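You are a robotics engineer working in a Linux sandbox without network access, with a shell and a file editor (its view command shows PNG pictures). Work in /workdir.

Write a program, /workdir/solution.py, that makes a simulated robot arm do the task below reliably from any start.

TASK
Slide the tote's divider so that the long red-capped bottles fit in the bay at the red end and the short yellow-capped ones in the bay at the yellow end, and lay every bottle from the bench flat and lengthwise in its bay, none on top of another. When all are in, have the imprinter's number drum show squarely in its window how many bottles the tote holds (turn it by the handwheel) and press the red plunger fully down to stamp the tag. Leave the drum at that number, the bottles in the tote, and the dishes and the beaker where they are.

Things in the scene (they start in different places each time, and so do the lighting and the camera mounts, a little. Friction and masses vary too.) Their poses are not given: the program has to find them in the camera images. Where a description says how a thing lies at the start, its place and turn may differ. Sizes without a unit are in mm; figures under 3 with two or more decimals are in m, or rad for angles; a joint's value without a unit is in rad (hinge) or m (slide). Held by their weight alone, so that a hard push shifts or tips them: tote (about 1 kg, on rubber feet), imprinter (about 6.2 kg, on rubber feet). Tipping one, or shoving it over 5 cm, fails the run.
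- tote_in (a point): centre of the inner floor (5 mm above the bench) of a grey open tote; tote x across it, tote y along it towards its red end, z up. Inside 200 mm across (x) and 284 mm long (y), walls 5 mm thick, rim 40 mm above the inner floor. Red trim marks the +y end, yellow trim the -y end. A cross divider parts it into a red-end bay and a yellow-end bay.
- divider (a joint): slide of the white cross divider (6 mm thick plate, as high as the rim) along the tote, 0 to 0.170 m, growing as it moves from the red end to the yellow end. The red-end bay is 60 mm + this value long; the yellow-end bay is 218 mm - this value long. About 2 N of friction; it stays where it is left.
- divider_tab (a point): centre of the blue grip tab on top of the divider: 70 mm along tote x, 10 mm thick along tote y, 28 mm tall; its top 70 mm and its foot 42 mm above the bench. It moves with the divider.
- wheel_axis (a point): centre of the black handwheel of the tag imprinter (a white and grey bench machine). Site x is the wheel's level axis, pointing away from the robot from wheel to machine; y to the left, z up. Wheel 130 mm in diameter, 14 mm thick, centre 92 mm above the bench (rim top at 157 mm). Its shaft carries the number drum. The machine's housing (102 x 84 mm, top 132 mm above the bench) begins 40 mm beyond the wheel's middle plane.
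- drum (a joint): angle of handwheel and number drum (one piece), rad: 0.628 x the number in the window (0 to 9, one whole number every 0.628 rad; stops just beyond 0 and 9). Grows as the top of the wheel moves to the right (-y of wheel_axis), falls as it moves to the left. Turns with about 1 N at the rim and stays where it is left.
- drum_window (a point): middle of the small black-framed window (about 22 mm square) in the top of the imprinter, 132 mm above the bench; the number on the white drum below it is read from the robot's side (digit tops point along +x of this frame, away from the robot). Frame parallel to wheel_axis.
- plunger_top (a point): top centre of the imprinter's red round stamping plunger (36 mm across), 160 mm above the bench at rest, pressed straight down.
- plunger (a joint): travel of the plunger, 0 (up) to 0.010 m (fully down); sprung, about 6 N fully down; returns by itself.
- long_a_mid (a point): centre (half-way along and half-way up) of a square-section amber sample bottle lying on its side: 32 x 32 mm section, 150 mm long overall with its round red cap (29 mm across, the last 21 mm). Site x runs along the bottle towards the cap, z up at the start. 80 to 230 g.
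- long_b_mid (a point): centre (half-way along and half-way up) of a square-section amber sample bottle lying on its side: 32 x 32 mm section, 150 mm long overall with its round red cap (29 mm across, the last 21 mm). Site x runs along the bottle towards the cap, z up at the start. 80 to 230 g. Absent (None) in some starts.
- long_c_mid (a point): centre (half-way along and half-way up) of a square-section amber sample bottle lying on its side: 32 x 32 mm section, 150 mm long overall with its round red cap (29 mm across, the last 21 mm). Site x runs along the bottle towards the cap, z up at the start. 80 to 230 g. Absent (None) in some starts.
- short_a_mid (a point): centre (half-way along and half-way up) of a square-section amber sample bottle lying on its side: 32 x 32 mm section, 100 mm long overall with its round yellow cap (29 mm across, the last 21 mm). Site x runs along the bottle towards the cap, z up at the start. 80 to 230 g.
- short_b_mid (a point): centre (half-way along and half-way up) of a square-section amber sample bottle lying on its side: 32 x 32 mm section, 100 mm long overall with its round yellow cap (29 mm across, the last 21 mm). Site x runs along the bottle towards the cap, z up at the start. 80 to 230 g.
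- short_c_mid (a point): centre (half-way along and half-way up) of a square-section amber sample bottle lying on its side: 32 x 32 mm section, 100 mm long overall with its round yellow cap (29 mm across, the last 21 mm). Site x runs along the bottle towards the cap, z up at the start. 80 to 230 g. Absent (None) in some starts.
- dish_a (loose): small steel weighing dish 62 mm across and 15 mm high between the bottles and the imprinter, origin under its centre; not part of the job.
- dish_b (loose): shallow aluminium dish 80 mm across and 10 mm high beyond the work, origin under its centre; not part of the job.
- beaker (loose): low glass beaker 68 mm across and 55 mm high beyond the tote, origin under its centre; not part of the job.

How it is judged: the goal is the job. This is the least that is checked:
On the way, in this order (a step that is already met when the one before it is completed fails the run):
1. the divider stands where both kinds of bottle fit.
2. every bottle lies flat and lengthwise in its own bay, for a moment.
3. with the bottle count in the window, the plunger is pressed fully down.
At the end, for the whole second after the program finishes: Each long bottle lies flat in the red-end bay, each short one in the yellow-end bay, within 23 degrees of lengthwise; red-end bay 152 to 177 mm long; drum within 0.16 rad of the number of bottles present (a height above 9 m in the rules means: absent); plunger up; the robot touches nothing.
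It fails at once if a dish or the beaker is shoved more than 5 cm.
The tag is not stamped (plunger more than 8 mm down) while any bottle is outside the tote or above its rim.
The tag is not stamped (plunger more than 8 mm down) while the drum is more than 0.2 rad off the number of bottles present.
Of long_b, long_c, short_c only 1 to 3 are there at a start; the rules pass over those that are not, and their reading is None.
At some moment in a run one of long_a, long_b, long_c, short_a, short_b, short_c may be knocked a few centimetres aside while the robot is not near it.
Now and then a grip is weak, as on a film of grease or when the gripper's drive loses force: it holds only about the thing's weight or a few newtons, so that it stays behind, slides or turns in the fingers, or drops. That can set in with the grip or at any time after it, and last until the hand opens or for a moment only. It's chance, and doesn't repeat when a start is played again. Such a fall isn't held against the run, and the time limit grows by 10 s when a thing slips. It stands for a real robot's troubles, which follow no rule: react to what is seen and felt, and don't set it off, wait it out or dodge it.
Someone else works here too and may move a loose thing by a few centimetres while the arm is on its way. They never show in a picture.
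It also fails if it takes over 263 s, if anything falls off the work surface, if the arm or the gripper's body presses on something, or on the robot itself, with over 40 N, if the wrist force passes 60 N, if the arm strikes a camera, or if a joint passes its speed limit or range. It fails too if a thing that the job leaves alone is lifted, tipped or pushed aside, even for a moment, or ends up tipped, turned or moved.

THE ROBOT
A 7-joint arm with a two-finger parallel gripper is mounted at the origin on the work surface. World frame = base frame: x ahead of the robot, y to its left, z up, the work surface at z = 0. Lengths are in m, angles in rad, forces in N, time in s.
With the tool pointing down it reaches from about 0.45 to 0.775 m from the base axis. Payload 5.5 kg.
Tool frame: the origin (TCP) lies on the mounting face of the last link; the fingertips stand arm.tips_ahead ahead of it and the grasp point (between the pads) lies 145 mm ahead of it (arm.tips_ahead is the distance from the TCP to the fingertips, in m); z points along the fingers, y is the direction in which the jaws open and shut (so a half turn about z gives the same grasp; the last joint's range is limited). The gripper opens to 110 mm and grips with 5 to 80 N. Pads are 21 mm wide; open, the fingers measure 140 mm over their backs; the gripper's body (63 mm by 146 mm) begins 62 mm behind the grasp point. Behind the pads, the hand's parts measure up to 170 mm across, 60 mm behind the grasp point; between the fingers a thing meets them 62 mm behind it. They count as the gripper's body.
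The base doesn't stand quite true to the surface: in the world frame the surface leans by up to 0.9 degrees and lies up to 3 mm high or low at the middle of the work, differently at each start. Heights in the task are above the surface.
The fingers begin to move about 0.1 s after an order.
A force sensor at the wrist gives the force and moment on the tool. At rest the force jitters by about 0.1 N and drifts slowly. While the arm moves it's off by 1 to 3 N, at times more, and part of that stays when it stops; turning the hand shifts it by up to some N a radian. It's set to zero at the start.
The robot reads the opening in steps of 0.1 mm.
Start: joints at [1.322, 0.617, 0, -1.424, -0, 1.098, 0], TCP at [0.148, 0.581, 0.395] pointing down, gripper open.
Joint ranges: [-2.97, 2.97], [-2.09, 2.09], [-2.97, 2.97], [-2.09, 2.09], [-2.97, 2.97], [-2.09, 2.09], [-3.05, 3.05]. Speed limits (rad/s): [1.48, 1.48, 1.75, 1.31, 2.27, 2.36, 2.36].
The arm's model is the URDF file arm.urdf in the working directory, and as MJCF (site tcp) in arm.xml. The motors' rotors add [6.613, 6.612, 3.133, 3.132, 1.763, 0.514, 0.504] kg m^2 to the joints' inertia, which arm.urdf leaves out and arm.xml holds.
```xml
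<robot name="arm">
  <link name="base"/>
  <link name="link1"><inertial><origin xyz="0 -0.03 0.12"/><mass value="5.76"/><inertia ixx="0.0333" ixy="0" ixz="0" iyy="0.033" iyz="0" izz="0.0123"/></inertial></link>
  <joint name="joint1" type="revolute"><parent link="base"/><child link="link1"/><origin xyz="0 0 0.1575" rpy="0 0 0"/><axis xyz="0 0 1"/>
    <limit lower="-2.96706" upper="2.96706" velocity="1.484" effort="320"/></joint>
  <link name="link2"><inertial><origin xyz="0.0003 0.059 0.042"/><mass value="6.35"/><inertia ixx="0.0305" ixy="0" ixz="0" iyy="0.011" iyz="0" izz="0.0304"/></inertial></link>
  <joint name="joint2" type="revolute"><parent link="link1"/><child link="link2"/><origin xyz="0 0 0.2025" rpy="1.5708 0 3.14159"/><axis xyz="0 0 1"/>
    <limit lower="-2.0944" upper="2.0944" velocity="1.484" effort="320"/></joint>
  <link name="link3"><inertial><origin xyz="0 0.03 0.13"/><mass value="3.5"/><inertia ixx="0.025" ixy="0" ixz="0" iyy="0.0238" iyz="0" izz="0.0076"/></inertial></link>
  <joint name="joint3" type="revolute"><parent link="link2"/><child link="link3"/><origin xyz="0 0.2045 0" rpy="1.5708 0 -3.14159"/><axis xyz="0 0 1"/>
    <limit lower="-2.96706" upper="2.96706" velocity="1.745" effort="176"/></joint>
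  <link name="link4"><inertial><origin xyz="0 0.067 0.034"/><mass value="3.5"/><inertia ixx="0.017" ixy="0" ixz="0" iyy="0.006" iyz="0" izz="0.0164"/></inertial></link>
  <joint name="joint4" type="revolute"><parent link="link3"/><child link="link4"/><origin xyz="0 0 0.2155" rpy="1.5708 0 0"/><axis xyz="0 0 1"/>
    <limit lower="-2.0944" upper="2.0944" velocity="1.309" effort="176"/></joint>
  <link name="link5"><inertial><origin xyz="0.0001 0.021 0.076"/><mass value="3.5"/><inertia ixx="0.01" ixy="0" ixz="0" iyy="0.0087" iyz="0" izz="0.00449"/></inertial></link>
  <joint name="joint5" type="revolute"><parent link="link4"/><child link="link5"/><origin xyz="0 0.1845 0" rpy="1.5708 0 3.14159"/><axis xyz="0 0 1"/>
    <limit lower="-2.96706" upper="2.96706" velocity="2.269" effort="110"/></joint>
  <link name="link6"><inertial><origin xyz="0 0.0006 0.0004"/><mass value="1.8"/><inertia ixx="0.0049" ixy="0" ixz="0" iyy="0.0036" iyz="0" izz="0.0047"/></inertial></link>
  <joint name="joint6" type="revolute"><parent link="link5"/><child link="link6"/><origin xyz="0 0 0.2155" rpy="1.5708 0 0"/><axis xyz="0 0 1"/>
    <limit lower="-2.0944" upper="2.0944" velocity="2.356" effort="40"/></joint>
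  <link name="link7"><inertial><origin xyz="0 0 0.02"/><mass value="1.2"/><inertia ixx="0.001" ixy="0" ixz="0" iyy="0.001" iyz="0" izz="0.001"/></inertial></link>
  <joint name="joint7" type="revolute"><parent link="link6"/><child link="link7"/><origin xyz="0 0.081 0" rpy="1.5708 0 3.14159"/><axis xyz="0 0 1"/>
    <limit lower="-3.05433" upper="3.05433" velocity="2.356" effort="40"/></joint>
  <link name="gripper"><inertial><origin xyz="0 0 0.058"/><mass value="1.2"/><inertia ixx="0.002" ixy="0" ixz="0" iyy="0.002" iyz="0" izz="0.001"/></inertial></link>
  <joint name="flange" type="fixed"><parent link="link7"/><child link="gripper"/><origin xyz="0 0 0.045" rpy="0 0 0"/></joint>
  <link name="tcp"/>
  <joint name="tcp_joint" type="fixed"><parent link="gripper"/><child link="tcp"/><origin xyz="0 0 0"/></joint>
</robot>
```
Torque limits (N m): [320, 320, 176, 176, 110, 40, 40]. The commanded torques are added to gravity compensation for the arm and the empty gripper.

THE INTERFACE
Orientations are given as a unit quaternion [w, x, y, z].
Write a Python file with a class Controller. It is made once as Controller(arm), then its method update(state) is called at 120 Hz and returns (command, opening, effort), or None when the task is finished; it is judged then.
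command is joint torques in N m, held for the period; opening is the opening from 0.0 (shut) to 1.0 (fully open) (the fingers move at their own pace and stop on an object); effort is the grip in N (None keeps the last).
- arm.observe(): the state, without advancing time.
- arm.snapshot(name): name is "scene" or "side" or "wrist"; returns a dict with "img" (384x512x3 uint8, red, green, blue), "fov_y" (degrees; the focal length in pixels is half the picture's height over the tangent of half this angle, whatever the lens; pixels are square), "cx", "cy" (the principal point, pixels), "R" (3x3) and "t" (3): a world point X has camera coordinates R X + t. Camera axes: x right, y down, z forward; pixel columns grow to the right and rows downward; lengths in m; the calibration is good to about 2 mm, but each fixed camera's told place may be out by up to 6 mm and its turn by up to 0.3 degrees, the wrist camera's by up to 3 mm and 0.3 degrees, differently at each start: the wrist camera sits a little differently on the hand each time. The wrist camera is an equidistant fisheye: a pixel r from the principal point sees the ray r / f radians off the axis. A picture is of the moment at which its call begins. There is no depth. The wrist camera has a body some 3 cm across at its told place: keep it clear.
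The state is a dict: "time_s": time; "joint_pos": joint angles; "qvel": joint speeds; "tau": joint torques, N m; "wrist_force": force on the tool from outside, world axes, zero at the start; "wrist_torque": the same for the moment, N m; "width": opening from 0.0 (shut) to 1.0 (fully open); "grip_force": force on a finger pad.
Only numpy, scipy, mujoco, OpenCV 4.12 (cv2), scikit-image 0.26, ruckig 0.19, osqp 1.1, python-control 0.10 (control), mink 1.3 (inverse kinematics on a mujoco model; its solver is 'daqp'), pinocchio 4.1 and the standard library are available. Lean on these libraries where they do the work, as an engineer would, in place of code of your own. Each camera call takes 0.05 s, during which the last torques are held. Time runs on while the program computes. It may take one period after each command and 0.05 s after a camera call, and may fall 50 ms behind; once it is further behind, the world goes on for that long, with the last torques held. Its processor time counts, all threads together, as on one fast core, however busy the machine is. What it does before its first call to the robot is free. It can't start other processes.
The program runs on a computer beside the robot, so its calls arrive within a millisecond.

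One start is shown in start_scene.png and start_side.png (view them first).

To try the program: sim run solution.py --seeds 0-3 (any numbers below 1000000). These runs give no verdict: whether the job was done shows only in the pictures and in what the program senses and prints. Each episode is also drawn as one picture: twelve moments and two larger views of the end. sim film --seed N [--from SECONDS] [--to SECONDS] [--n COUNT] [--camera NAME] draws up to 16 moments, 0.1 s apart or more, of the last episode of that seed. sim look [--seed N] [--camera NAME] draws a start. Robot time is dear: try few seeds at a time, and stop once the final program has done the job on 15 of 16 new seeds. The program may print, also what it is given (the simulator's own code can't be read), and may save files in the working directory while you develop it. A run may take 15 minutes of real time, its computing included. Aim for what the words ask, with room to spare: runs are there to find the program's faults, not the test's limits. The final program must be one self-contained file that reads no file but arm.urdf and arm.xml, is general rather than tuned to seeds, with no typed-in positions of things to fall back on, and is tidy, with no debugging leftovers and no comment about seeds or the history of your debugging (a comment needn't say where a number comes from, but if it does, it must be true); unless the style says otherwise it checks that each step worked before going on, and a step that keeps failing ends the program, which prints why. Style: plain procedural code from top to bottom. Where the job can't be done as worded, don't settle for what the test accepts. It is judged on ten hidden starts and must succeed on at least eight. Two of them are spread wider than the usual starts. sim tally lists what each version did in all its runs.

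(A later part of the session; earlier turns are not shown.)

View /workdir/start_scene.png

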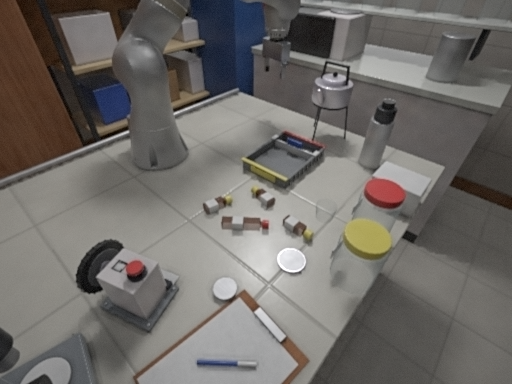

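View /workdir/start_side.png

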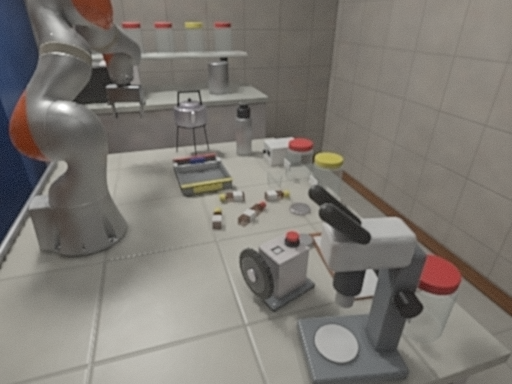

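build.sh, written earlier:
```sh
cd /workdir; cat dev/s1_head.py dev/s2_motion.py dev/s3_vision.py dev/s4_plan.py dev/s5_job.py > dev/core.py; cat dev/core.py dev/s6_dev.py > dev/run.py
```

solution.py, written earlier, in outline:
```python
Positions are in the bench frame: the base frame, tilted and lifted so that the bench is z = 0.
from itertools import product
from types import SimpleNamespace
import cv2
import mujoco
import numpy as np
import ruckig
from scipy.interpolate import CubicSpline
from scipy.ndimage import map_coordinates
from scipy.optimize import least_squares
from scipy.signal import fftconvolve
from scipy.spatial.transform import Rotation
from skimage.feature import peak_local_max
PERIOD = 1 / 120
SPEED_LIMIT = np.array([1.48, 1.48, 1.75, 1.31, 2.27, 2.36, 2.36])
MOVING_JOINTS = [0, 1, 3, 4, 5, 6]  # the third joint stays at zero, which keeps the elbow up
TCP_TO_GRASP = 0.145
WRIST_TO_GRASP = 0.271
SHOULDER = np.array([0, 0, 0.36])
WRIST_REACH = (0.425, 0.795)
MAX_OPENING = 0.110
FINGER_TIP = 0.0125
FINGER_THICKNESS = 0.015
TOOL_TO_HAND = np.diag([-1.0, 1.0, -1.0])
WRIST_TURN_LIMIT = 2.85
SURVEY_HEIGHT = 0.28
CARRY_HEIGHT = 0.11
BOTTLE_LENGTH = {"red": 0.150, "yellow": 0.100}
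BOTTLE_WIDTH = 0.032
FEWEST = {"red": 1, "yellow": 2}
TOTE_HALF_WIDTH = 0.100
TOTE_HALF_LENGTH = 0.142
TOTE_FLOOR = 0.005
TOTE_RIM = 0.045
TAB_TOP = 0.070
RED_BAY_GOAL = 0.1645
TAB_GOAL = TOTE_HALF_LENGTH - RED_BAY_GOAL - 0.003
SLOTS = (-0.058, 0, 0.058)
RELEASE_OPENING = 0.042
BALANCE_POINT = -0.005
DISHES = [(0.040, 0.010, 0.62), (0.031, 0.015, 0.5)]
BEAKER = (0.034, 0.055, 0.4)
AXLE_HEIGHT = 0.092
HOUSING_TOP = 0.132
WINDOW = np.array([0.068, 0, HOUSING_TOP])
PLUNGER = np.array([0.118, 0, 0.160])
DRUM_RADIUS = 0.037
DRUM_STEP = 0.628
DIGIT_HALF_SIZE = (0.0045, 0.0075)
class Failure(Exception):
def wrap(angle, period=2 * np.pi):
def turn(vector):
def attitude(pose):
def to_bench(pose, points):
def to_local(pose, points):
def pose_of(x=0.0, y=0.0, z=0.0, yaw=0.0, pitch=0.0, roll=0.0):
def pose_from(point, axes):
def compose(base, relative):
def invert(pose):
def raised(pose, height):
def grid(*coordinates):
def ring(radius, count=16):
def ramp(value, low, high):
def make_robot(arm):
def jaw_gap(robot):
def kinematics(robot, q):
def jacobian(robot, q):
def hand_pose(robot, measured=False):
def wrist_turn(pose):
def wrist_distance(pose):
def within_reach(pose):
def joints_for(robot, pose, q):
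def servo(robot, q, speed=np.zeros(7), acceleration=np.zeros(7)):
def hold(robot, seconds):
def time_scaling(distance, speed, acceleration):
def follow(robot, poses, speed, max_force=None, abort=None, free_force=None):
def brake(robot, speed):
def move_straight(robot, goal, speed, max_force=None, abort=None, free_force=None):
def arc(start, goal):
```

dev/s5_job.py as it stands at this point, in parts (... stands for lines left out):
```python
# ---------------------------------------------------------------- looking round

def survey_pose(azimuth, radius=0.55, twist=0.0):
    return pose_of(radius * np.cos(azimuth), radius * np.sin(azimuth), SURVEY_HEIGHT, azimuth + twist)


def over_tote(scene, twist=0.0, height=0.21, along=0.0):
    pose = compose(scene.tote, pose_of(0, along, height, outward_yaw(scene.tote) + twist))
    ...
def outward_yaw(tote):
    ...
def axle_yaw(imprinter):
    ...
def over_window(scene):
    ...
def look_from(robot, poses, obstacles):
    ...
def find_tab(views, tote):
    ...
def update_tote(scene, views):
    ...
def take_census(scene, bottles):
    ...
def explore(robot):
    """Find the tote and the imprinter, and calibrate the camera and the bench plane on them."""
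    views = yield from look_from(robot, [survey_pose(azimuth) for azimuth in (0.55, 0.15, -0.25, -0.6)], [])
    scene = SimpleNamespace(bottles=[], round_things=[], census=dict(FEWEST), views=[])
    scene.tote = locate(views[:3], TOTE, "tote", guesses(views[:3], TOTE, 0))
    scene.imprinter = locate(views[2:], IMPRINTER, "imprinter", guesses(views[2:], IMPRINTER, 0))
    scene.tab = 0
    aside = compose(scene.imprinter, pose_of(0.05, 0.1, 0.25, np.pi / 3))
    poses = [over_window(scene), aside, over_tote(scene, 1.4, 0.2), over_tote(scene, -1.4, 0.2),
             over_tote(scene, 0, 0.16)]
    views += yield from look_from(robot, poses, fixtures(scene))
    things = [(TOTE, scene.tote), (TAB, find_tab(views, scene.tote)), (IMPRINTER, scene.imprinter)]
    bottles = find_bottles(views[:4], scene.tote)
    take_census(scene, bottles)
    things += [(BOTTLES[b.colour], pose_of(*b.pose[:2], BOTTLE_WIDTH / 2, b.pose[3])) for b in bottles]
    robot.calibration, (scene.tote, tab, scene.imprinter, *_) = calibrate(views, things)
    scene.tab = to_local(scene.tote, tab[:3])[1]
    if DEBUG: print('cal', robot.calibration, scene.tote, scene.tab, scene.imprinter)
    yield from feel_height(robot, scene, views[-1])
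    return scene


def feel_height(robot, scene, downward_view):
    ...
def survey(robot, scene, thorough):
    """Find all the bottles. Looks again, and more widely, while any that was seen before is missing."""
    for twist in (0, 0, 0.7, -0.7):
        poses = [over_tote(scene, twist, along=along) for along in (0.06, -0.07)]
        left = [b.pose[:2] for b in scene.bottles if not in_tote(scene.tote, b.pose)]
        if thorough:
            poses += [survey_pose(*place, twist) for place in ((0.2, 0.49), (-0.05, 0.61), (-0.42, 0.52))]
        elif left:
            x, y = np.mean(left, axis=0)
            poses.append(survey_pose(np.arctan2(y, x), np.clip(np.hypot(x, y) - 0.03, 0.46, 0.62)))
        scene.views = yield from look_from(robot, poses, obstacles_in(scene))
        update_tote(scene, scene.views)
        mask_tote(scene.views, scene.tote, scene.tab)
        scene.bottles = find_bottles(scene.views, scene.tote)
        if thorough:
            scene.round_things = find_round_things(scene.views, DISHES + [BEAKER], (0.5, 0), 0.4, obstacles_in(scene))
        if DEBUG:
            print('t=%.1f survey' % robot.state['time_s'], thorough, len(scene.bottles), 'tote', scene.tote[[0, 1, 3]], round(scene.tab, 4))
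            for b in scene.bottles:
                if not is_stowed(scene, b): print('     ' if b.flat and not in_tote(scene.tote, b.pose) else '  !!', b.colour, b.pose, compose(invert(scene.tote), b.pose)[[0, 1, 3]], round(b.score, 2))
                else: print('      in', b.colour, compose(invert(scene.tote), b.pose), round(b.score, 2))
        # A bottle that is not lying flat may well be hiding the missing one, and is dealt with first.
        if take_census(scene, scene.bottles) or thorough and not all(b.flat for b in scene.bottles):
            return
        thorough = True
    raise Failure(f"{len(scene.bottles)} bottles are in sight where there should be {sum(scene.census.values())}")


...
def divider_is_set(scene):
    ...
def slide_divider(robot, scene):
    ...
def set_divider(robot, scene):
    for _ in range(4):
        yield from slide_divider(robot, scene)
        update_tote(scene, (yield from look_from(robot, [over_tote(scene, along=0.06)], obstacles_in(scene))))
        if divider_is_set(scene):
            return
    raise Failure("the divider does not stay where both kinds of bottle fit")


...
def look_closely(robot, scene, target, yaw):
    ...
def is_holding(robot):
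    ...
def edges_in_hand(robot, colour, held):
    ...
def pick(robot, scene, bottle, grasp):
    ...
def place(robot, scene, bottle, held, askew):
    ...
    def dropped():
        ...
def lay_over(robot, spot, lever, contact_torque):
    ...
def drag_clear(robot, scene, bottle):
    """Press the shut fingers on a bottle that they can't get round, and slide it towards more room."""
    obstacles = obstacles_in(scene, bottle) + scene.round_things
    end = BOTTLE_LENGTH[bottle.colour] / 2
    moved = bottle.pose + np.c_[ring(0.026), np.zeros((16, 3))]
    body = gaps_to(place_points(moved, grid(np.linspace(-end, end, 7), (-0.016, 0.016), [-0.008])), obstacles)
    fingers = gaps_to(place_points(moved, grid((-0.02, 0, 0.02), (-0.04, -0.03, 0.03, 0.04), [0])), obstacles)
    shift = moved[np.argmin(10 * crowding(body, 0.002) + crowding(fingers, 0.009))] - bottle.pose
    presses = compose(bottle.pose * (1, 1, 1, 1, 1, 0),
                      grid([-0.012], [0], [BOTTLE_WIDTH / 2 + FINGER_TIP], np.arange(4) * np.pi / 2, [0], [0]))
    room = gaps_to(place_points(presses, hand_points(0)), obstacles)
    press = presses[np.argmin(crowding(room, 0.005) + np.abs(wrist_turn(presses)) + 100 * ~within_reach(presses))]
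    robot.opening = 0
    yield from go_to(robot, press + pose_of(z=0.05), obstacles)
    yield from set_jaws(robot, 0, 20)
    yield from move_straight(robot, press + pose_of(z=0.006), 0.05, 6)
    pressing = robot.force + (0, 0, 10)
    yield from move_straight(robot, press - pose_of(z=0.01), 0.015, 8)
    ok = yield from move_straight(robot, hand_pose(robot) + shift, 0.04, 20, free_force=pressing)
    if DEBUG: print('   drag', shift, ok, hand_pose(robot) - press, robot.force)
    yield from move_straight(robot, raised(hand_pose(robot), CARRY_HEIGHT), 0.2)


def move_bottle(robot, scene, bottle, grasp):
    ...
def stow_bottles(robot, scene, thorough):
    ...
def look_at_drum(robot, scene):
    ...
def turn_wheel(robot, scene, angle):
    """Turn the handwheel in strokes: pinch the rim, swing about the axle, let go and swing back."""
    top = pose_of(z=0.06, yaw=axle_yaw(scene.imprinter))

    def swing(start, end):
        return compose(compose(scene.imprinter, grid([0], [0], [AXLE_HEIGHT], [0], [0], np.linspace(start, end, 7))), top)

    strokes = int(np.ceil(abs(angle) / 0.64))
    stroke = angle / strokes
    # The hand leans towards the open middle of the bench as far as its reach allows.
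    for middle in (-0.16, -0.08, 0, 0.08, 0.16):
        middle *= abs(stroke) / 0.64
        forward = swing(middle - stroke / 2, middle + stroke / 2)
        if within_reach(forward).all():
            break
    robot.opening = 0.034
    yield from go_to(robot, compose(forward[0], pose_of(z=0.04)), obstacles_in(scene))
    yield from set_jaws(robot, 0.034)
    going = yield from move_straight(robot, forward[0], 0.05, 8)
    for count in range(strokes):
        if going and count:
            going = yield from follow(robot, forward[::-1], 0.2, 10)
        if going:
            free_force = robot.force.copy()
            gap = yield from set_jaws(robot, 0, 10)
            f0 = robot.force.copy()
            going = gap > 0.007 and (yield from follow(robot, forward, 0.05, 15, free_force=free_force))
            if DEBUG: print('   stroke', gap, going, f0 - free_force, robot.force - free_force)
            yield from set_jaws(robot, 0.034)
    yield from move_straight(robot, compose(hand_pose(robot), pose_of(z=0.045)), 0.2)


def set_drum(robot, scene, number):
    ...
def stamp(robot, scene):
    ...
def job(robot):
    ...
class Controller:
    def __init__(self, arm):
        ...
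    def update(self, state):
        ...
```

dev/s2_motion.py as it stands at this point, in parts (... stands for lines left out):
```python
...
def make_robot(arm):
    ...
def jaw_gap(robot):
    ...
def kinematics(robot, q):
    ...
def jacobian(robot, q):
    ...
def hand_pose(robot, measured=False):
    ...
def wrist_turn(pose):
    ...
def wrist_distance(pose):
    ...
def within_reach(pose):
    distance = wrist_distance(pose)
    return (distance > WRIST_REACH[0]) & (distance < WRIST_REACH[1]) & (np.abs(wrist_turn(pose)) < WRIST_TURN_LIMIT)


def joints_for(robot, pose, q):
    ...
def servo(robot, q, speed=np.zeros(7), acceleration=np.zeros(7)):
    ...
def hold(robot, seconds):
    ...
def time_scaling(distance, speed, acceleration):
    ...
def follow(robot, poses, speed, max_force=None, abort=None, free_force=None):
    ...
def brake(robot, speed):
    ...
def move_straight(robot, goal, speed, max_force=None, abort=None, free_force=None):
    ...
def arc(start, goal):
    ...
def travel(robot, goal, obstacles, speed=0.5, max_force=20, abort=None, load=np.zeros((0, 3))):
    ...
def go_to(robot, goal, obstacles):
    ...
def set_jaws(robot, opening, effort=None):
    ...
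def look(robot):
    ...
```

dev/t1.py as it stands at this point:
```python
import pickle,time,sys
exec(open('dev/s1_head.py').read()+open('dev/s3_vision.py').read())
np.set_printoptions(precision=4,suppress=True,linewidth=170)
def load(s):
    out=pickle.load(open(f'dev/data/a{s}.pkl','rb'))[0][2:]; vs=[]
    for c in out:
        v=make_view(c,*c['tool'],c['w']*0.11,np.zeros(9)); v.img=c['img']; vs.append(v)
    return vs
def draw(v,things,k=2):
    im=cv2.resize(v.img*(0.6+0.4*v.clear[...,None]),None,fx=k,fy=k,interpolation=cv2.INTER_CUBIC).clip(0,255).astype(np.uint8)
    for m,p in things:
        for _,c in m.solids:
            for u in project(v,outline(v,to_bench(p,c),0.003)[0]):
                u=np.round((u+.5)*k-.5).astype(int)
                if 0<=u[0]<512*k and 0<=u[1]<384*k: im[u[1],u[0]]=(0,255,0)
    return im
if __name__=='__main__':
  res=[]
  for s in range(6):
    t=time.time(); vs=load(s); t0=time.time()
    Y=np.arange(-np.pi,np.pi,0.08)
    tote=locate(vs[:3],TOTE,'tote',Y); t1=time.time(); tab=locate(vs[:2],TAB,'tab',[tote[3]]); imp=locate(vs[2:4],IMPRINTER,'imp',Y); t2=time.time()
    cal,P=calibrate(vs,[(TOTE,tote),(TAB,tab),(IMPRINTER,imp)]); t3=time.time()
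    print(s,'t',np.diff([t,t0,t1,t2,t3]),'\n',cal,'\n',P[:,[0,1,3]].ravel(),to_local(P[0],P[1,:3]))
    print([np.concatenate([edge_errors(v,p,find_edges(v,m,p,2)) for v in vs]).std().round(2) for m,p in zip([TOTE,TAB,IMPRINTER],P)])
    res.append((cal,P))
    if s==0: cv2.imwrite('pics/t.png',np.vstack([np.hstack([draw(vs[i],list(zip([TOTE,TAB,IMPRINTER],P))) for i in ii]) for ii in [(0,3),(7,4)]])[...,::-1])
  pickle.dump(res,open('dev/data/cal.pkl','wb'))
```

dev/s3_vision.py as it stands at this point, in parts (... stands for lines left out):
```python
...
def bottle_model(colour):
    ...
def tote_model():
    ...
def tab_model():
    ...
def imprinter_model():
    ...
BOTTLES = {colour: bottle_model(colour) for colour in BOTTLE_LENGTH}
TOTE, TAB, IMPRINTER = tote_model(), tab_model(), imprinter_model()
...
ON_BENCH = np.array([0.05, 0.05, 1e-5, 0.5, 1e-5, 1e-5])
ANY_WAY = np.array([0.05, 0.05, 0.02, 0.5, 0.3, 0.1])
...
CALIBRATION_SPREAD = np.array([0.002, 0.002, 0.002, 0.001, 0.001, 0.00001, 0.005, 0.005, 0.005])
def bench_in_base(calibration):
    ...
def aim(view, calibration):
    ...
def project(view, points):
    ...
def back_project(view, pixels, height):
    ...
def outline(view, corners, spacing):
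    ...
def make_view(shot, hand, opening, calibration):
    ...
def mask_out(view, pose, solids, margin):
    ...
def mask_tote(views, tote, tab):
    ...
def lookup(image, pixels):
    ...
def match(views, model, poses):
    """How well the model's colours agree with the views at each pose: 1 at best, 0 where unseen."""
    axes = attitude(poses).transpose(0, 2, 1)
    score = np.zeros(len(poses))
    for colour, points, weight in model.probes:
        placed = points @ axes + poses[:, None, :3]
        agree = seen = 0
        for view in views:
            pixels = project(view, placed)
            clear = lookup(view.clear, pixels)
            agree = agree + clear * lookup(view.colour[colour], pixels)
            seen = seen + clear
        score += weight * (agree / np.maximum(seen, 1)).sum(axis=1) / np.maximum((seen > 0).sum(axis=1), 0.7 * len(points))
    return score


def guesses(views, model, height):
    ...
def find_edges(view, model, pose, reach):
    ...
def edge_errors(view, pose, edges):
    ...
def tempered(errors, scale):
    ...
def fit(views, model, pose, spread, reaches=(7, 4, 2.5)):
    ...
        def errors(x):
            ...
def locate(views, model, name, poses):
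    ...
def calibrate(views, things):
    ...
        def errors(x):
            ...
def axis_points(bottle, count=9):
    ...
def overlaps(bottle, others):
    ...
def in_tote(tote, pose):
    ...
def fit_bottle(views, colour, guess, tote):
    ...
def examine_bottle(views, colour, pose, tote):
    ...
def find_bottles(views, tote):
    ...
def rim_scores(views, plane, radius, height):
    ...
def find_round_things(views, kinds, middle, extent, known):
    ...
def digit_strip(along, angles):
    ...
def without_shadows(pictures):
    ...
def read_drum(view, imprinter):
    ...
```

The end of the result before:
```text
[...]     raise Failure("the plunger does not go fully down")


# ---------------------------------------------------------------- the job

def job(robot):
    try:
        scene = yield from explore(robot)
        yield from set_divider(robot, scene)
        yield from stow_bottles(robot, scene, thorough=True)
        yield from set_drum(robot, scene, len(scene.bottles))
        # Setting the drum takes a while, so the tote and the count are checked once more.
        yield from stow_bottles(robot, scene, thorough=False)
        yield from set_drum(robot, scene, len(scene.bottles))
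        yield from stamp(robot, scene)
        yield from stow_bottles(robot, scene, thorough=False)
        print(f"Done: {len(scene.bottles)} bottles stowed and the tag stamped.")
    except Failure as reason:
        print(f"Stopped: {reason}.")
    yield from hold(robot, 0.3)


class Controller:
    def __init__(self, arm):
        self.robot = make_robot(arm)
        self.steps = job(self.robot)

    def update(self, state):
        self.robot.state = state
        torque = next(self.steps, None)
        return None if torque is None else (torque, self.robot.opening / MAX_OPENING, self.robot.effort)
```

```bash
cd /workdir; python - <<'E'
exec(open('dev/ed.py').read())
s=open('dev/s5_job.py').read()
s=sub(s,"for along in (0.06, -0.07)","for along in (0.035, -0.085)")
s=sub(s,"over_tote(scene, along=0.06)","over_tote(scene, along=0.035)")
s=sub(s,"((0.2, 0.49), (-0.05, 0.61), (-0.42, 0.52))","((0.18, 0.47), (-0.05, 0.62), (-0.43, 0.49))")
s=sub(s,"def survey_pose(azimuth, radius=0.55, twist=0.0):","def survey_pose(azimuth, radius, twist=0.0):")
s=sub(s,"    views = yield from look_from(robot, [survey_pose(azimuth) for azimuth in (0.55, 0.15, -0.25, -0.6)], [])\n",
"    sweep = [survey_pose(*place) for place in ((0.55, 0.52), (0.18, 0.58), (-0.15, 0.5), (-0.48, 0.57), (-0.8, 0.5))]\n    views = yield from look_from(robot, sweep, [])\n")
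s=sub(s,'''    things = [(TOTE, scene.tote), (TAB, find_tab(views, scene.tote)), (IMPRINTER, scene.imprinter)]
    bottles = find_bottles(views[:4], scene.tote)''','''    tote, imprinter = fit(views, TOTE, scene.tote, ON_BENCH)[0], fit(views, IMPRINTER, scene.imprinter, ON_BENCH)[0]
    things = [(TOTE, tote), (TAB, find_tab(views, tote)), (IMPRINTER, imprinter)]
    bottles = find_bottles(views[:len(sweep)], tote)''')
s=sub(s,"            f0 = robot.force.copy()\n","")
s=sub(s,"gap, going, f0 - free_force, robot","gap, going, robot")
s=sub(s,"    ok = yield from move_straight(robot, hand_pose(robot) + shift","    yield from move_straight(robot, hand_pose(robot) + shift")
s=sub(s,"shift, ok, hand","shift, hand")
s=sub(s,"        if within_reach(forward).all():","        if wrist_distance(forward).min() > WRIST_REACH[0]:")
s=between(s,"    top = pose_of(z=0.06, yaw=axle_yaw","    strokes = int",'''    on_rim = pose_of(z=0.06, yaw=axle_yaw(scene.imprinter))
''')
s=sub(s,'''    for middle in (-0.16, -0.08, 0, 0.08, 0.16):
        middle *= abs(stroke) / 0.64
        forward = swing(middle - stroke / 2, middle + stroke / 2)
''','''    for lean in (-0.25, -0.125, 0, 0.125, 0.25):
        rolls = lean * abs(stroke) + np.linspace(-0.5, 0.5, 7) * stroke
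        forward = compose(compose(scene.imprinter, grid([0], [0], [AXLE_HEIGHT], [0], [0], rolls)), on_rim)
''')
open('dev/s5_job.py','w').write(s)
s=open('dev/s2_motion.py').read()
s=sub(s,'''    distance = wrist_distance(pose)
    return (distance > WRIST_REACH[0]) & (distance < WRIST_REACH[1]) & (np.abs(wrist_turn(pose)) < WRIST_TURN_LIMIT)''','''    """Whether the arm can take up each pose as it is. A tilt can use up some of the last joint's range."""
    distance = wrist_distance(pose)
    twist = np.abs(wrist_turn(pose)) + np.hypot(pose[..., 4], pose[..., 5])
    return (distance > WRIST_REACH[0]) & (distance < WRIST_REACH[1]) & (twist < WRIST_TURN_LIMIT)''')
open('dev/s2_motion.py','w').write(s)
s=open('dev/s3_vision.py').read()
s=sub(s,"        score += weight * (agree / np.maximum(seen, 1)).sum(axis=1) / np.maximum((seen > 0).sum(axis=1), 0.7 * len(points))",
"        # Probes that no view shows count against a pose only if they are many.\n        counted = np.maximum((seen > 0).sum(axis=1), 0.7 * len(points))\n        score += weight * (agree / np.maximum(seen, 1)).sum(axis=1) / counted")
open('dev/s3_vision.py','w').write(s)
E
sh dev/build.sh; cat > dev/sweep.py <<'E'
import sys; sys.path.insert(0,'.')
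import solution as S, numpy as np, collections
from solution import *
np.set_printoptions(precision=3,suppress=True)
T=[0]; Q=[]
def servo(robot,q,speed=0,acceleration=0):
    robot.q=q; robot.state['joint_pos']=q; robot.state['width']=max(robot.opening,robot.gap)/0.11; T[0]+=PERIOD; Q.append(np.r_[q,np.abs(speed/SPEED_LIMIT).max()]); yield 0
S.servo=servo; S.edges_in_hand=lambda *a:(yield from iter(())) or 30
rng=np.random.default_rng(int(sys.argv[1])); U=rng.uniform; fails=collections.Counter()
def run(name,g,info):
    t=T[0]; Q.clear()
    try:
        while True: next(g)
    except StopIteration as e:
        q=np.array(Q)
        if T[0]-t>LIM.get(name,9) or q[:,7].max()>0.85 or np.abs(q[:,5]).min()<0.12: print('odd',name,round(T[0]-t,1),q[:,7].max().round(2),np.abs(q[:,5]).min().round(2),info)
        return e.value
    except Failure as e: print('FAIL',name,e,info); fails[name]+=1
LIM=dict(wheel=22,view=14)
def views(r,ps,ob):
    r.opening=0.11
    for p in ps: yield from go_to(r,p,ob)
for k in range(25):
    r=make_robot(SimpleNamespace(observe=lambda:dict(joint_pos=np.array([1.322,0.617,0,-1.424,0,1.098,0]),width=1,wrist_torque=np.zeros(3)))); r.gap=0
    while True:
        tote=pose_of(U(.35,.68),U(.1,.38),0,U(-.4,.4)); imp=pose_of(U(.30,.52),U(-.52,-.28),0,U(-.9,.6))
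        if 0.43<np.hypot(*tote[:2])<0.73 and 0.45<np.hypot(*imp[:2])<0.68: break
    sc=SimpleNamespace(tote=tote,imprinter=imp,tab=U(-.09,.079),bottles=[],round_things=[]); ob=fixtures(sc); info=(tote[[0,1,3]],imp[[0,1,3]])
    run('view',views(r,[survey_pose(.55,.52),survey_pose(-.8,.5),over_window(sc),compose(imp,pose_of(.05,.1,.25,np.pi/3)),over_tote(sc,1.4,.2),over_tote(sc,-1.4,.2),over_tote(sc,0,.16)],ob),info)
    r.gap=0.01; run('div',slide_divider(r,sc),info); sc.tab=TAB_GOAL; ob=fixtures(sc)
    for c in ['red']*3+['yellow']*3:
        while True:
            rad,az=U(.37,.77),U(-.7,.3); b=SimpleNamespace(colour=c,flat=True,pose=pose_of(rad*np.cos(az),rad*np.sin(az),.016,U(-3.14,3.14)))
            if distances(axis_points(b),ob).min()>0.04 and not in_tote(tote,b.pose): break
        sc.bottles.append(b); r.gap=0; tw=rng.choice([0,.7,-.7])
        run('view',views(r,[over_tote(sc,tw,along=.035),over_tote(sc,tw,along=-.085),survey_pose(-.43,.49,tw)],ob),info)
        try: g=plan_grasp(sc,b)
        except Failure as e: print('FAIL plan',e,b.pose); sc.bottles.pop(); continue
        if g.gap<0: print('gap',g.gap,b.pose)
        run('hover',views(r,[lifted_clear(pose_of(*b.pose[:2],.126,g.pose[3]),ob)],ob),b.pose); r.gap=0.032
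        h=run('pick',pick(r,sc,b,g),(b.pose,g.pose))
        if h:
            try: sp=plan_place(sc,b,h[0])
            except Failure as e: print('FAIL plan',e,info,h[0]); sc.bottles.pop(); continue
            if sp.gap<0.0005: print('place gap',round(sp.gap,4),info,h[0],compose(invert(tote),sp.pose))
            run('place',place(r,sc,b,h[0],False),(info,g.pose)); b.pose=compose(sp.pose,h[0])*(1,1,0,1,0,0)+pose_of(z=.021)
    r.gap=0; run('view',views(r,[over_window(sc)],ob),info); r.gap=0.014
    for a in (-3.1,0.3): run('wheel',turn_wheel(r,sc,a),info); run('view',views(r,[over_window(sc)],ob),info)
    run('stamp',go_to(r,compose(imp,pose_of(*PLUNGER,axle_yaw(imp))),ob),info)
print(fails)
E
for i in 1 2 3 4; do OMP_NUM_THREADS=1 python dev/sweep.py $i > dev/sw$i.txt 2>&1 & done; wait; cat dev/sw?.txt | sed 's/array//g' | cut -c1-220 | sort | head -90
```

```text
Counter()
Counter()
Counter()
Counter()
place gap -0.0051 (([ 0.379,  0.204, -0.139]), ([ 0.458, -0.443,  0.14 ])) [-0.005  0.    -0.002  3.142  0.    -0.   ] [-0.039 -0.08   0.027  1.571  0.     0.28 ]
place gap -0.0051 (([ 0.39 ,  0.227, -0.294]), ([ 0.356, -0.402,  0.415])) [-0.005  0.    -0.002 -3.142 -0.    -0.   ] [-0.043 -0.08   0.027  1.571 -0.     0.28 ]
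place gap -0.0051 (([ 0.394,  0.176, -0.281]), ([ 0.435, -0.449,  0.405])) [-0.005  0.    -0.002  3.142  0.     0.   ] [-0.031 -0.08   0.027  1.571  0.     0.28 ]
place gap -0.008 (([ 0.356,  0.248, -0.236]), ([ 0.463, -0.427, -0.329])) [ 0.005 -0.    -0.002  0.     0.    -0.   ] [ 0.052 -0.08   0.024 -1.571 -0.    -0.07 ]
```

```bash
cd /workdir && wc -l solution.py && sed -n 1,420p solution.py
```

```bash
cd /workdir && sed -n 420,860p solution.py
```

```bash
cd /workdir && sed -n 860,1400p solution.py
```

```text
1367 solution.py
"""Sort the sample bottles into the tote, set the count on the imprinter and stamp the tag.

The job is one generator, job(), that yields a joint torque per control period.  Everything is
located with the wrist camera, by fitting the outlines of simple solid models to the pictures.
Positions are in the bench frame: the base frame, tilted and lifted so that the bench is z = 0.
A pose is (x, y, z, yaw, pitch, roll).  Units are m, rad, N and s.
"""
from itertools import product
from types import SimpleNamespace

import cv2
import mujoco
import numpy as np
import ruckig
from scipy.interpolate import CubicSpline
from scipy.ndimage import map_coordinates
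from scipy.optimize import least_squares
from scipy.signal import fftconvolve
from scipy.spatial.transform import Rotation
from skimage.feature import peak_local_max

cv2.setNumThreads(1)

# Arm and hand. The hand frame is at the grasp point, with x towards the camera's side, y along the
# jaws' travel and z up the wrist, so a hand that points down has no pitch or roll.
PERIOD = 1 / 120
SPEED_LIMIT = np.array([1.48, 1.48, 1.75, 1.31, 2.27, 2.36, 2.36])
MOVING_JOINTS = [0, 1, 3, 4, 5, 6]  # the third joint stays at zero, which keeps the elbow up
TCP_TO_GRASP = 0.145
WRIST_TO_GRASP = 0.271
SHOULDER = np.array([0, 0, 0.36])
WRIST_REACH = (0.425, 0.795)
MAX_OPENING = 0.110
FINGER_TIP = 0.0125
FINGER_THICKNESS = 0.015
TOOL_TO_HAND = np.diag([-1.0, 1.0, -1.0])
WRIST_TURN_LIMIT = 2.85
SURVEY_HEIGHT = 0.28
CARRY_HEIGHT = 0.11

# Bottles and tote. The tote's origin is on the bench, under the middle of its floor.
BOTTLE_LENGTH = {"red": 0.150, "yellow": 0.100}
BOTTLE_WIDTH = 0.032
FEWEST = {"red": 1, "yellow": 2}
TOTE_HALF_WIDTH = 0.100
TOTE_HALF_LENGTH = 0.142
TOTE_FLOOR = 0.005
TOTE_RIM = 0.045
TAB_TOP = 0.070
RED_BAY_GOAL = 0.1645
TAB_GOAL = TOTE_HALF_LENGTH - RED_BAY_GOAL - 0.003
SLOTS = (-0.058, 0, 0.058)
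RELEASE_OPENING = 0.042
BALANCE_POINT = -0.005

# The two dishes and the beaker: radius, height, and the rim score above which one counts as seen.
DISHES = [(0.040, 0.010, 0.62), (0.031, 0.015, 0.5)]
BEAKER = (0.034, 0.055, 0.4)

# Imprinter. Its origin is on the bench, under the centre of the handwheel.
AXLE_HEIGHT = 0.092
HOUSING_TOP = 0.132
WINDOW = np.array([0.068, 0, HOUSING_TOP])
PLUNGER = np.array([0.118, 0, 0.160])
DRUM_RADIUS = 0.037
DRUM_STEP = 0.628
DIGIT_HALF_SIZE = (0.0045, 0.0075)


class Failure(Exception):
    """A step that cannot be completed."""


# ---------------------------------------------------------------- geometry

def wrap(angle, period=2 * np.pi):
    return (angle + period / 2) % period - period / 2


def turn(vector):
    return Rotation.from_rotvec(vector).as_matrix()


def attitude(pose):
    """Rotation matrix of one pose, or of each in an array of poses."""
    return Rotation.from_euler("ZYX", pose[..., 3:]).as_matrix()


def to_bench(pose, points):
    return np.asarray(points) @ attitude(pose).T + pose[:3]


def to_local(pose, points):
    return (np.asarray(points) - pose[:3]) @ attitude(pose)


def pose_of(x=0.0, y=0.0, z=0.0, yaw=0.0, pitch=0.0, roll=0.0):
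    return np.array([x, y, z, yaw, pitch, roll], float)


def pose_from(point, axes):
    return np.concatenate([point, Rotation.from_matrix(axes).as_euler("ZYX")], axis=-1)


def compose(base, relative):
    """The pose (or poses) that `relative`, given in the frame of `base`, has outside it."""
    axes = attitude(base)
    return pose_from(base[..., :3] + (axes @ relative[..., :3, None])[..., 0], axes @ attitude(relative))


def invert(pose):
    axes = attitude(pose).T
    return pose_from(-axes @ pose[:3], axes)


def raised(pose, height):
    """The same pose, lifted to this height if it is lower."""
    return np.r_[pose[:2], max(pose[2], height), pose[3:]]


def grid(*coordinates):
    """All combinations of the given coordinates; with two each of x, y and z, the corners of a box."""
    return np.array(list(product(*coordinates)), float)


def ring(radius, count=16):
    angle = np.arange(count) * 2 * np.pi / count
    return radius * np.c_[np.cos(angle), np.sin(angle), 0 * angle]


def ramp(value, low, high):
    return np.clip((value - low) / (high - low), 0, 1)


# ---------------------------------------------------------------- moving the arm

def make_robot(arm):
    model = mujoco.MjModel.from_xml_path("arm.xml")
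    model.opt.gravity[:] = 0  # the robot compensates for gravity itself
    state = arm.observe()
    return SimpleNamespace(arm=arm, model=model, data=mujoco.MjData(model), state=state,
                           q=np.array(state["joint_pos"]), bias=np.zeros(7), force=np.zeros(3),
                           opening=MAX_OPENING, effort=20.0, calibration=np.zeros(9))


def jaw_gap(robot):
    return robot.state["width"] * MAX_OPENING


def kinematics(robot, q):
    """Grasp point and hand axes in the base frame."""
    robot.data.qpos[:] = q
    mujoco.mj_kinematics(robot.model, robot.data)
    axes = robot.data.site_xmat[0].reshape(3, 3)
    return robot.data.site_xpos[0] + TCP_TO_GRASP * axes[:, 2], axes @ TOOL_TO_HAND


def jacobian(robot, q):
    """Velocity and spin of the hand for each of the moving joints."""
    point, _ = kinematics(robot, q)
    mujoco.mj_comPos(robot.model, robot.data)
    result = np.zeros((6, 7))
    mujoco.mj_jac(robot.model, robot.data, result[:3], result[3:], point, robot.model.nbody - 1)
    return result[:, MOVING_JOINTS]


def hand_pose(robot, measured=False):
    """The hand's commanded pose, or the measured one, which differs when it presses on something."""
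    point, axes = kinematics(robot, robot.state["joint_pos"] if measured else robot.q)
    lean, lift = bench_in_base(robot.calibration)
    return pose_from((point - lift) @ lean, lean.T @ axes)


def wrist_turn(pose):
    """The hand's yaw away from the radial direction, which is about the angle of the last joint."""
    return wrap(pose[..., 3] - np.arctan2(pose[..., 1], pose[..., 0]))


def wrist_distance(pose):
    return np.linalg.norm(pose[..., :3] + WRIST_TO_GRASP * attitude(pose)[..., 2] - SHOULDER, axis=-1)


def within_reach(pose):
    """Whether the arm can take up each pose as it is. A tilt can use up some of the last joint's range."""
    distance = wrist_distance(pose)
    twist = np.abs(wrist_turn(pose)) + np.hypot(pose[..., 4], pose[..., 5])
    return (distance > WRIST_REACH[0]) & (distance < WRIST_REACH[1]) & (twist < WRIST_TURN_LIMIT)


def joints_for(robot, pose, q):
    """Inverse kinematics near q. Out of reach, the hand tilts to get there."""
    lean, lift = bench_in_base(robot.calibration)
    point, axes = lean @ pose[:3] + lift, lean @ attitude(pose)
    tangent = np.array([-point[1], point[0], 0]) / np.hypot(*point[:2])
    for _ in range(4):
        distance = np.linalg.norm(point + WRIST_TO_GRASP * axes[:, 2] - SHOULDER)
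        shortfall = np.clip(distance, WRIST_REACH[0] - 0.005, WRIST_REACH[1] + 0.005) - distance
        if shortfall:
            axes = turn(tangent * shortfall / WRIST_TO_GRASP) @ axes
    q = q.copy()
    for _ in range(40):
        now, now_axes = kinematics(robot, q)
        error = np.r_[point - now, Rotation.from_matrix(axes @ now_axes.T).as_rotvec()]
        if np.abs(error).max() < 1e-5:
            break
        step = np.linalg.solve(jacobian(robot, q), error)
        q[MOVING_JOINTS] += step * min(1, 0.3 / np.abs(step).max())
    if np.abs(error).max() > 1e-3 or np.any(np.abs(q) > robot.model.jnt_range[:, 1] - 0.015):
        raise Failure(f"the hand cannot reach the pose {np.round(pose, 3)}")
    return q


def servo(robot, q, speed=np.zeros(7), acceleration=np.zeros(7)):
    """One period of computed-torque control with an integral term for friction and payload."""
    state, data = robot.state, robot.data
    robot.q = q
    data.qpos[:], data.qvel[:] = state["joint_pos"], speed
    mujoco.mj_forward(robot.model, data)
    inertia = np.zeros((7, 7))
    mujoco.mj_fullM(robot.model, data, inertia)
    error = q - state["joint_pos"]
    robot.bias += inertia @ error * 3000 * PERIOD
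    yield inertia @ (acceleration + 900 * error + 55 * (speed - state["qvel"])) + data.qfrc_bias + robot.bias
    robot.force += 0.5 * (robot.state["wrist_force"] - robot.force)


def hold(robot, seconds):
    for _ in range(round(seconds / PERIOD)):
        yield from servo(robot, robot.q)


def time_scaling(distance, speed, acceleration):
    """A jerk-limited run from rest to rest along one coordinate."""
    request, trajectory = ruckig.InputParameter(1), ruckig.Trajectory(1)
    request.current_position, request.target_position = [0.0], [distance]
    request.max_velocity, request.max_acceleration, request.max_jerk = [speed], [acceleration], [9 * acceleration]
    ruckig.Ruckig(1).calculate(request, trajectory)
    return trajectory


def follow(robot, poses, speed, max_force=None, abort=None, free_force=None):
    """Move smoothly through the hand poses at a peak speed (m/s).

    Stops and returns False if the wrist force changes by more than max_force or abort() is true.
    Given free_force, the wrist force without contact, the hand gives way to loads over a few newtons.
    """
    knots = [joints_for(robot, poses[0], robot.q)]
    for pose in poses[1:]:
        knots.append(joints_for(robot, pose, knots[-1]))
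    yield from hold(robot, PERIOD)
    drifted = np.abs(robot.q - robot.state["joint_pos"]).max() > 0.001
    knots[0] = np.array(robot.state["joint_pos"]) if drifted else robot.q
    # Each stretch of the path takes as long as its slowest joint, or the hand's speed, demands.
    lengths = np.linalg.norm(np.diff(np.array(poses)[:, :3], axis=0), axis=1)
    turns = np.abs(np.diff(knots, axis=0) / SPEED_LIMIT).max(axis=1)
    times = np.r_[0, np.cumsum(np.maximum(lengths / speed, turns / 0.7) + 1e-4)]
    spline = CubicSpline(times, knots)
    peak = np.abs(spline(np.linspace(0, times[-1], 50), 1) / SPEED_LIMIT).max()
    timing = time_scaling(times[-1], 0.75 / max(peak, 0.75), min(2.2 / (peak + 1e-6), 1.8 / speed, 12))
    resting_force, give = robot.force.copy(), np.zeros(7)
    for t in np.arange(PERIOD, timing.duration + PERIOD, PERIOD):
        (s,), (ds,), (dds,) = timing.at_time(min(t, timing.duration))
        if free_force is not None:
            load = robot.force - free_force
            velocity = 0.001 * load * ramp(np.linalg.norm(load), 1.5, 5)
            give[MOVING_JOINTS] += np.linalg.solve(jacobian(robot, robot.q), np.r_[velocity, 0, 0, 0]) * PERIOD
        yield from servo(robot, spline(s) + give, spline(s, 1) * ds, spline(s, 1) * dds + spline(s, 2) * ds ** 2)
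        if max_force and np.linalg.norm(robot.force - resting_force) > max_force or abort and abort():
            yield from brake(robot, spline(s, 1) * ds)
            return False
    return True


def brake(robot, speed):
    periods = 1 + int(np.abs(speed).max() / (8 * PERIOD))
    q = robot.q
    for left in np.linspace(1, 0, periods + 1)[1:]:
        q = q + speed * left * PERIOD
        yield from servo(robot, q, speed * left, -speed / (periods * PERIOD))
    yield from hold(robot, 0.05)


def move_straight(robot, goal, speed, max_force=None, abort=None, free_force=None):
    start = hand_pose(robot)
    change = np.r_[goal[:3] - start[:3], wrap(goal[3:] - start[3:])]
    poses = start + np.outer(np.linspace(0, 1, 6), change)
    return (yield from follow(robot, poses, speed, max_force, abort, free_force))


def arc(start, goal):
    """Poses from start to goal that swing round the base and keep the last joint within its range."""
    ends = [(np.hypot(*p[:2]), np.arctan2(p[1], p[0]), p[2], wrist_turn(p), p[4], p[5]) for p in (start, goal)]
    radius, azimuth, z, twist, pitch, roll = np.linspace(*ends, 14).T
    return np.c_[radius * np.cos(azimuth), radius * np.sin(azimuth), z, azimuth + twist, pitch, roll]


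def travel(robot, goal, obstacles, speed=0.5, max_force=20, abort=None, load=np.zeros((0, 3))):
    """Go to a pose by the lowest route that keeps the hand, and the points of its load, clear."""
    start = hand_pose(robot)
    points = np.vstack([hand_points(jaw_gap(robot)), hand_points(robot.opening), load])
    for height in (0, 0.15, 0.19, 0.23, SURVEY_HEIGHT):
        route = arc(raised(start, height), raised(goal, height))
        gaps = distances(place_points(route, points), obstacles).min(axis=(0, 2)) if obstacles else np.ones(1)
        if gaps.min() > min(0.015, 0.9 * gaps[0], 0.9 * gaps[-1]) and gaps.min() > 0.003:
            break
    if height > start[2] + 0.001:
        yield from move_straight(robot, raised(start, height), 0.3)
    arrived = yield from follow(robot, route, speed, max_force, abort)
    if arrived and height > goal[2] + 0.001:
        arrived = yield from move_straight(robot, goal, 0.2, 12, abort)
    return arrived


def go_to(robot, goal, obstacles):
    if not (yield from travel(robot, goal, obstacles)):
        raise Failure(f"the hand ran into something on its way to {np.round(goal[:3], 2)}")


def set_jaws(robot, opening, effort=None):
    """Order the fingers and wait until they have stopped. Returns the gap between them."""
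    robot.opening, robot.effort = opening, effort or robot.effort
    yield from hold(robot, 0.2)
    for _ in range(40):
        before = jaw_gap(robot)
        yield from hold(robot, 0.06)
        if abs(jaw_gap(robot) - before) < 0.00025:
            break
    return jaw_gap(robot)


def look(robot):
    """A view from the wrist camera. The arm is left balanced, so that there is time to study it."""
    yield from hold(robot, 0.15)
    if robot.opening > BOTTLE_WIDTH:
        robot.bias[:] = 0
    yield robot.bias.copy()
    return make_view(robot.arm.snapshot("wrist"), hand_pose(robot, True), jaw_gap(robot), robot.calibration)


# ---------------------------------------------------------------- models
# A model has `solids`, (colour, corners) of convex parts whose outlines are fitted, and `probes`,
# (colour, points, weight) that say where a colour is (weight > 0) or is not (weight < 0) seen.

def bottle_model(colour):
    """The sizes are those of the outlines in the pictures, which rounded edges make a little smaller."""
    end, side = BOTTLE_LENGTH[colour] / 2, (-0.0152, 0.0152)
    shoulder, label = end - 0.029, (-0.042, -0.0075)
    cap = np.vstack([ring(0.0137, 12)[:, [2, 0, 1]] + (x, 0, 0) for x in (end - 0.021, end - 0.0015)])
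    front = np.linspace(label[1] + 0.006, shoulder - 0.004, 4)
    rear = np.linspace(-end + 0.003, label[0] - 0.004, 2)
    across = (-0.011, 0, 0.011)
    return SimpleNamespace(
        anchor=(colour, np.array([end - 0.0105, 0, 0])),
        solids=[(colour, cap), ("amber", grid((-end, shoulder), side, side)),
                ("label", grid(label, (-0.016, 0.016), [0.016]))],
        label=label,
        probes=[(colour, grid((end - 0.015, end - 0.006), (-0.008, 0, 0.008), [0]), 0.35),
                ("amber", grid(front, across, [0.014]), 0.45),
                ("amber", grid(rear, across, [0.014]), 0.2),
                ("amber", grid((-0.037, -0.026, -0.014), across, [0.016]), -0.4),
                (colour, grid([end - 0.01], (-0.024, 0.024), [0]), -0.15),
                ("amber", grid(front, (-0.027, 0.027), [0]), -0.15)])


def tote_model():
    along = np.linspace(-0.102, 0.102, 15)
    solids, probes = [], []
    for colour, end in (("red", 1), ("yellow", -1)):
        solids.append((colour, grid((-0.108, 0.108), (end * 0.1395, end * 0.1533), (0.045, 0.048))))
        probes.append((colour, grid(along, [end * 0.1465], [0.048]), 0.5))
        probes.append((colour, grid((-0.118, 0.118), [end * 0.1465], [0.048]), -0.1))
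    return SimpleNamespace(anchor=("yellow", np.array([0, -0.1465, 0.048])), solids=solids, probes=probes)


def tab_model():
    return SimpleNamespace(
        solids=[("blue", grid((-0.035, 0.035), (-0.005, 0.005), (0.045, 0.070)))],
        probes=[("blue", grid(np.linspace(-0.031, 0.031, 7), [0], (0.05, 0.06, 0.068)), 1),
                ("blue", grid((-0.043, 0.043), [0], [0.068]), -0.2)])


def imprinter_model():
    button = np.vstack([ring(0.0185, 24) + PLUNGER - (0, 0, drop) for drop in (0, 0.005)])
    wheel = ring(0.058, 12)[:, [2, 0, 1]] + (0, 0, AXLE_HEIGHT)
    tyre = np.vstack([ring(0.0645, 40)[:, [2, 0, 1]] + (x, 0, AXLE_HEIGHT) for x in (-0.007, 0.007)])
    housing = np.vstack([grid(np.linspace(0.048, 0.134, 5), (-0.033, 0.033), [HOUSING_TOP]),
                         grid([0.047], (-0.015, 0, 0.015), [HOUSING_TOP])])
    frame = WINDOW + np.vstack([grid((-0.012, 0.012), (-0.008, 0, 0.008), [0]),
                                grid((-0.008, 0, 0.008), (-0.0115, 0.0115), [0])])
    return SimpleNamespace(
        anchor=("red", PLUNGER),
        solids=[("red", button), ("dark", tyre),
                ("dark", WINDOW + grid((-0.0137, 0.0137), (-0.0131, 0.0131), [0.0005]))],
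        probes=[("red", ring(0.014, 8) + PLUNGER, 0.5), ("red", ring(0.026, 8) + PLUNGER, -0.3),
                ("dark", wheel[wheel[:, 2] > 0.09], 0.35), ("dark", frame, 0.15), ("dark", housing, -0.4)])


BOTTLES = {colour: bottle_model(colour) for colour in BOTTLE_LENGTH}
TOTE, TAB, IMPRINTER = tote_model(), tab_model(), imprinter_model()

# How far each coordinate of a pose may stray in a fit.
ON_BENCH = np.array([0.05, 0.05, 1e-5, 0.5, 1e-5, 1e-5])
ANY_WAY = np.array([0.05, 0.05, 0.02, 0.5, 0.3, 0.1])

# The calibration: turn and shift of the wrist camera, then lean (about x, y) and height of the bench.
# Pictures can't tell the camera's height from the bench's, so its shift along the view is left to touch.
CALIBRATION_SPREAD = np.array([0.002, 0.002, 0.002, 0.001, 0.001, 0.00001, 0.005, 0.005, 0.005])


# ---------------------------------------------------------------- pictures

def bench_in_base(calibration):
    return turn([*calibration[6:8], 0]), np.array([0, 0, calibration[8]])


def aim(view, calibration):
    """Set the view's transform from the bench frame to the camera."""
    lean, lift = bench_in_base(calibration)
    twist = turn(calibration[:3])
    view.R = twist @ view.told_R @ lean
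```

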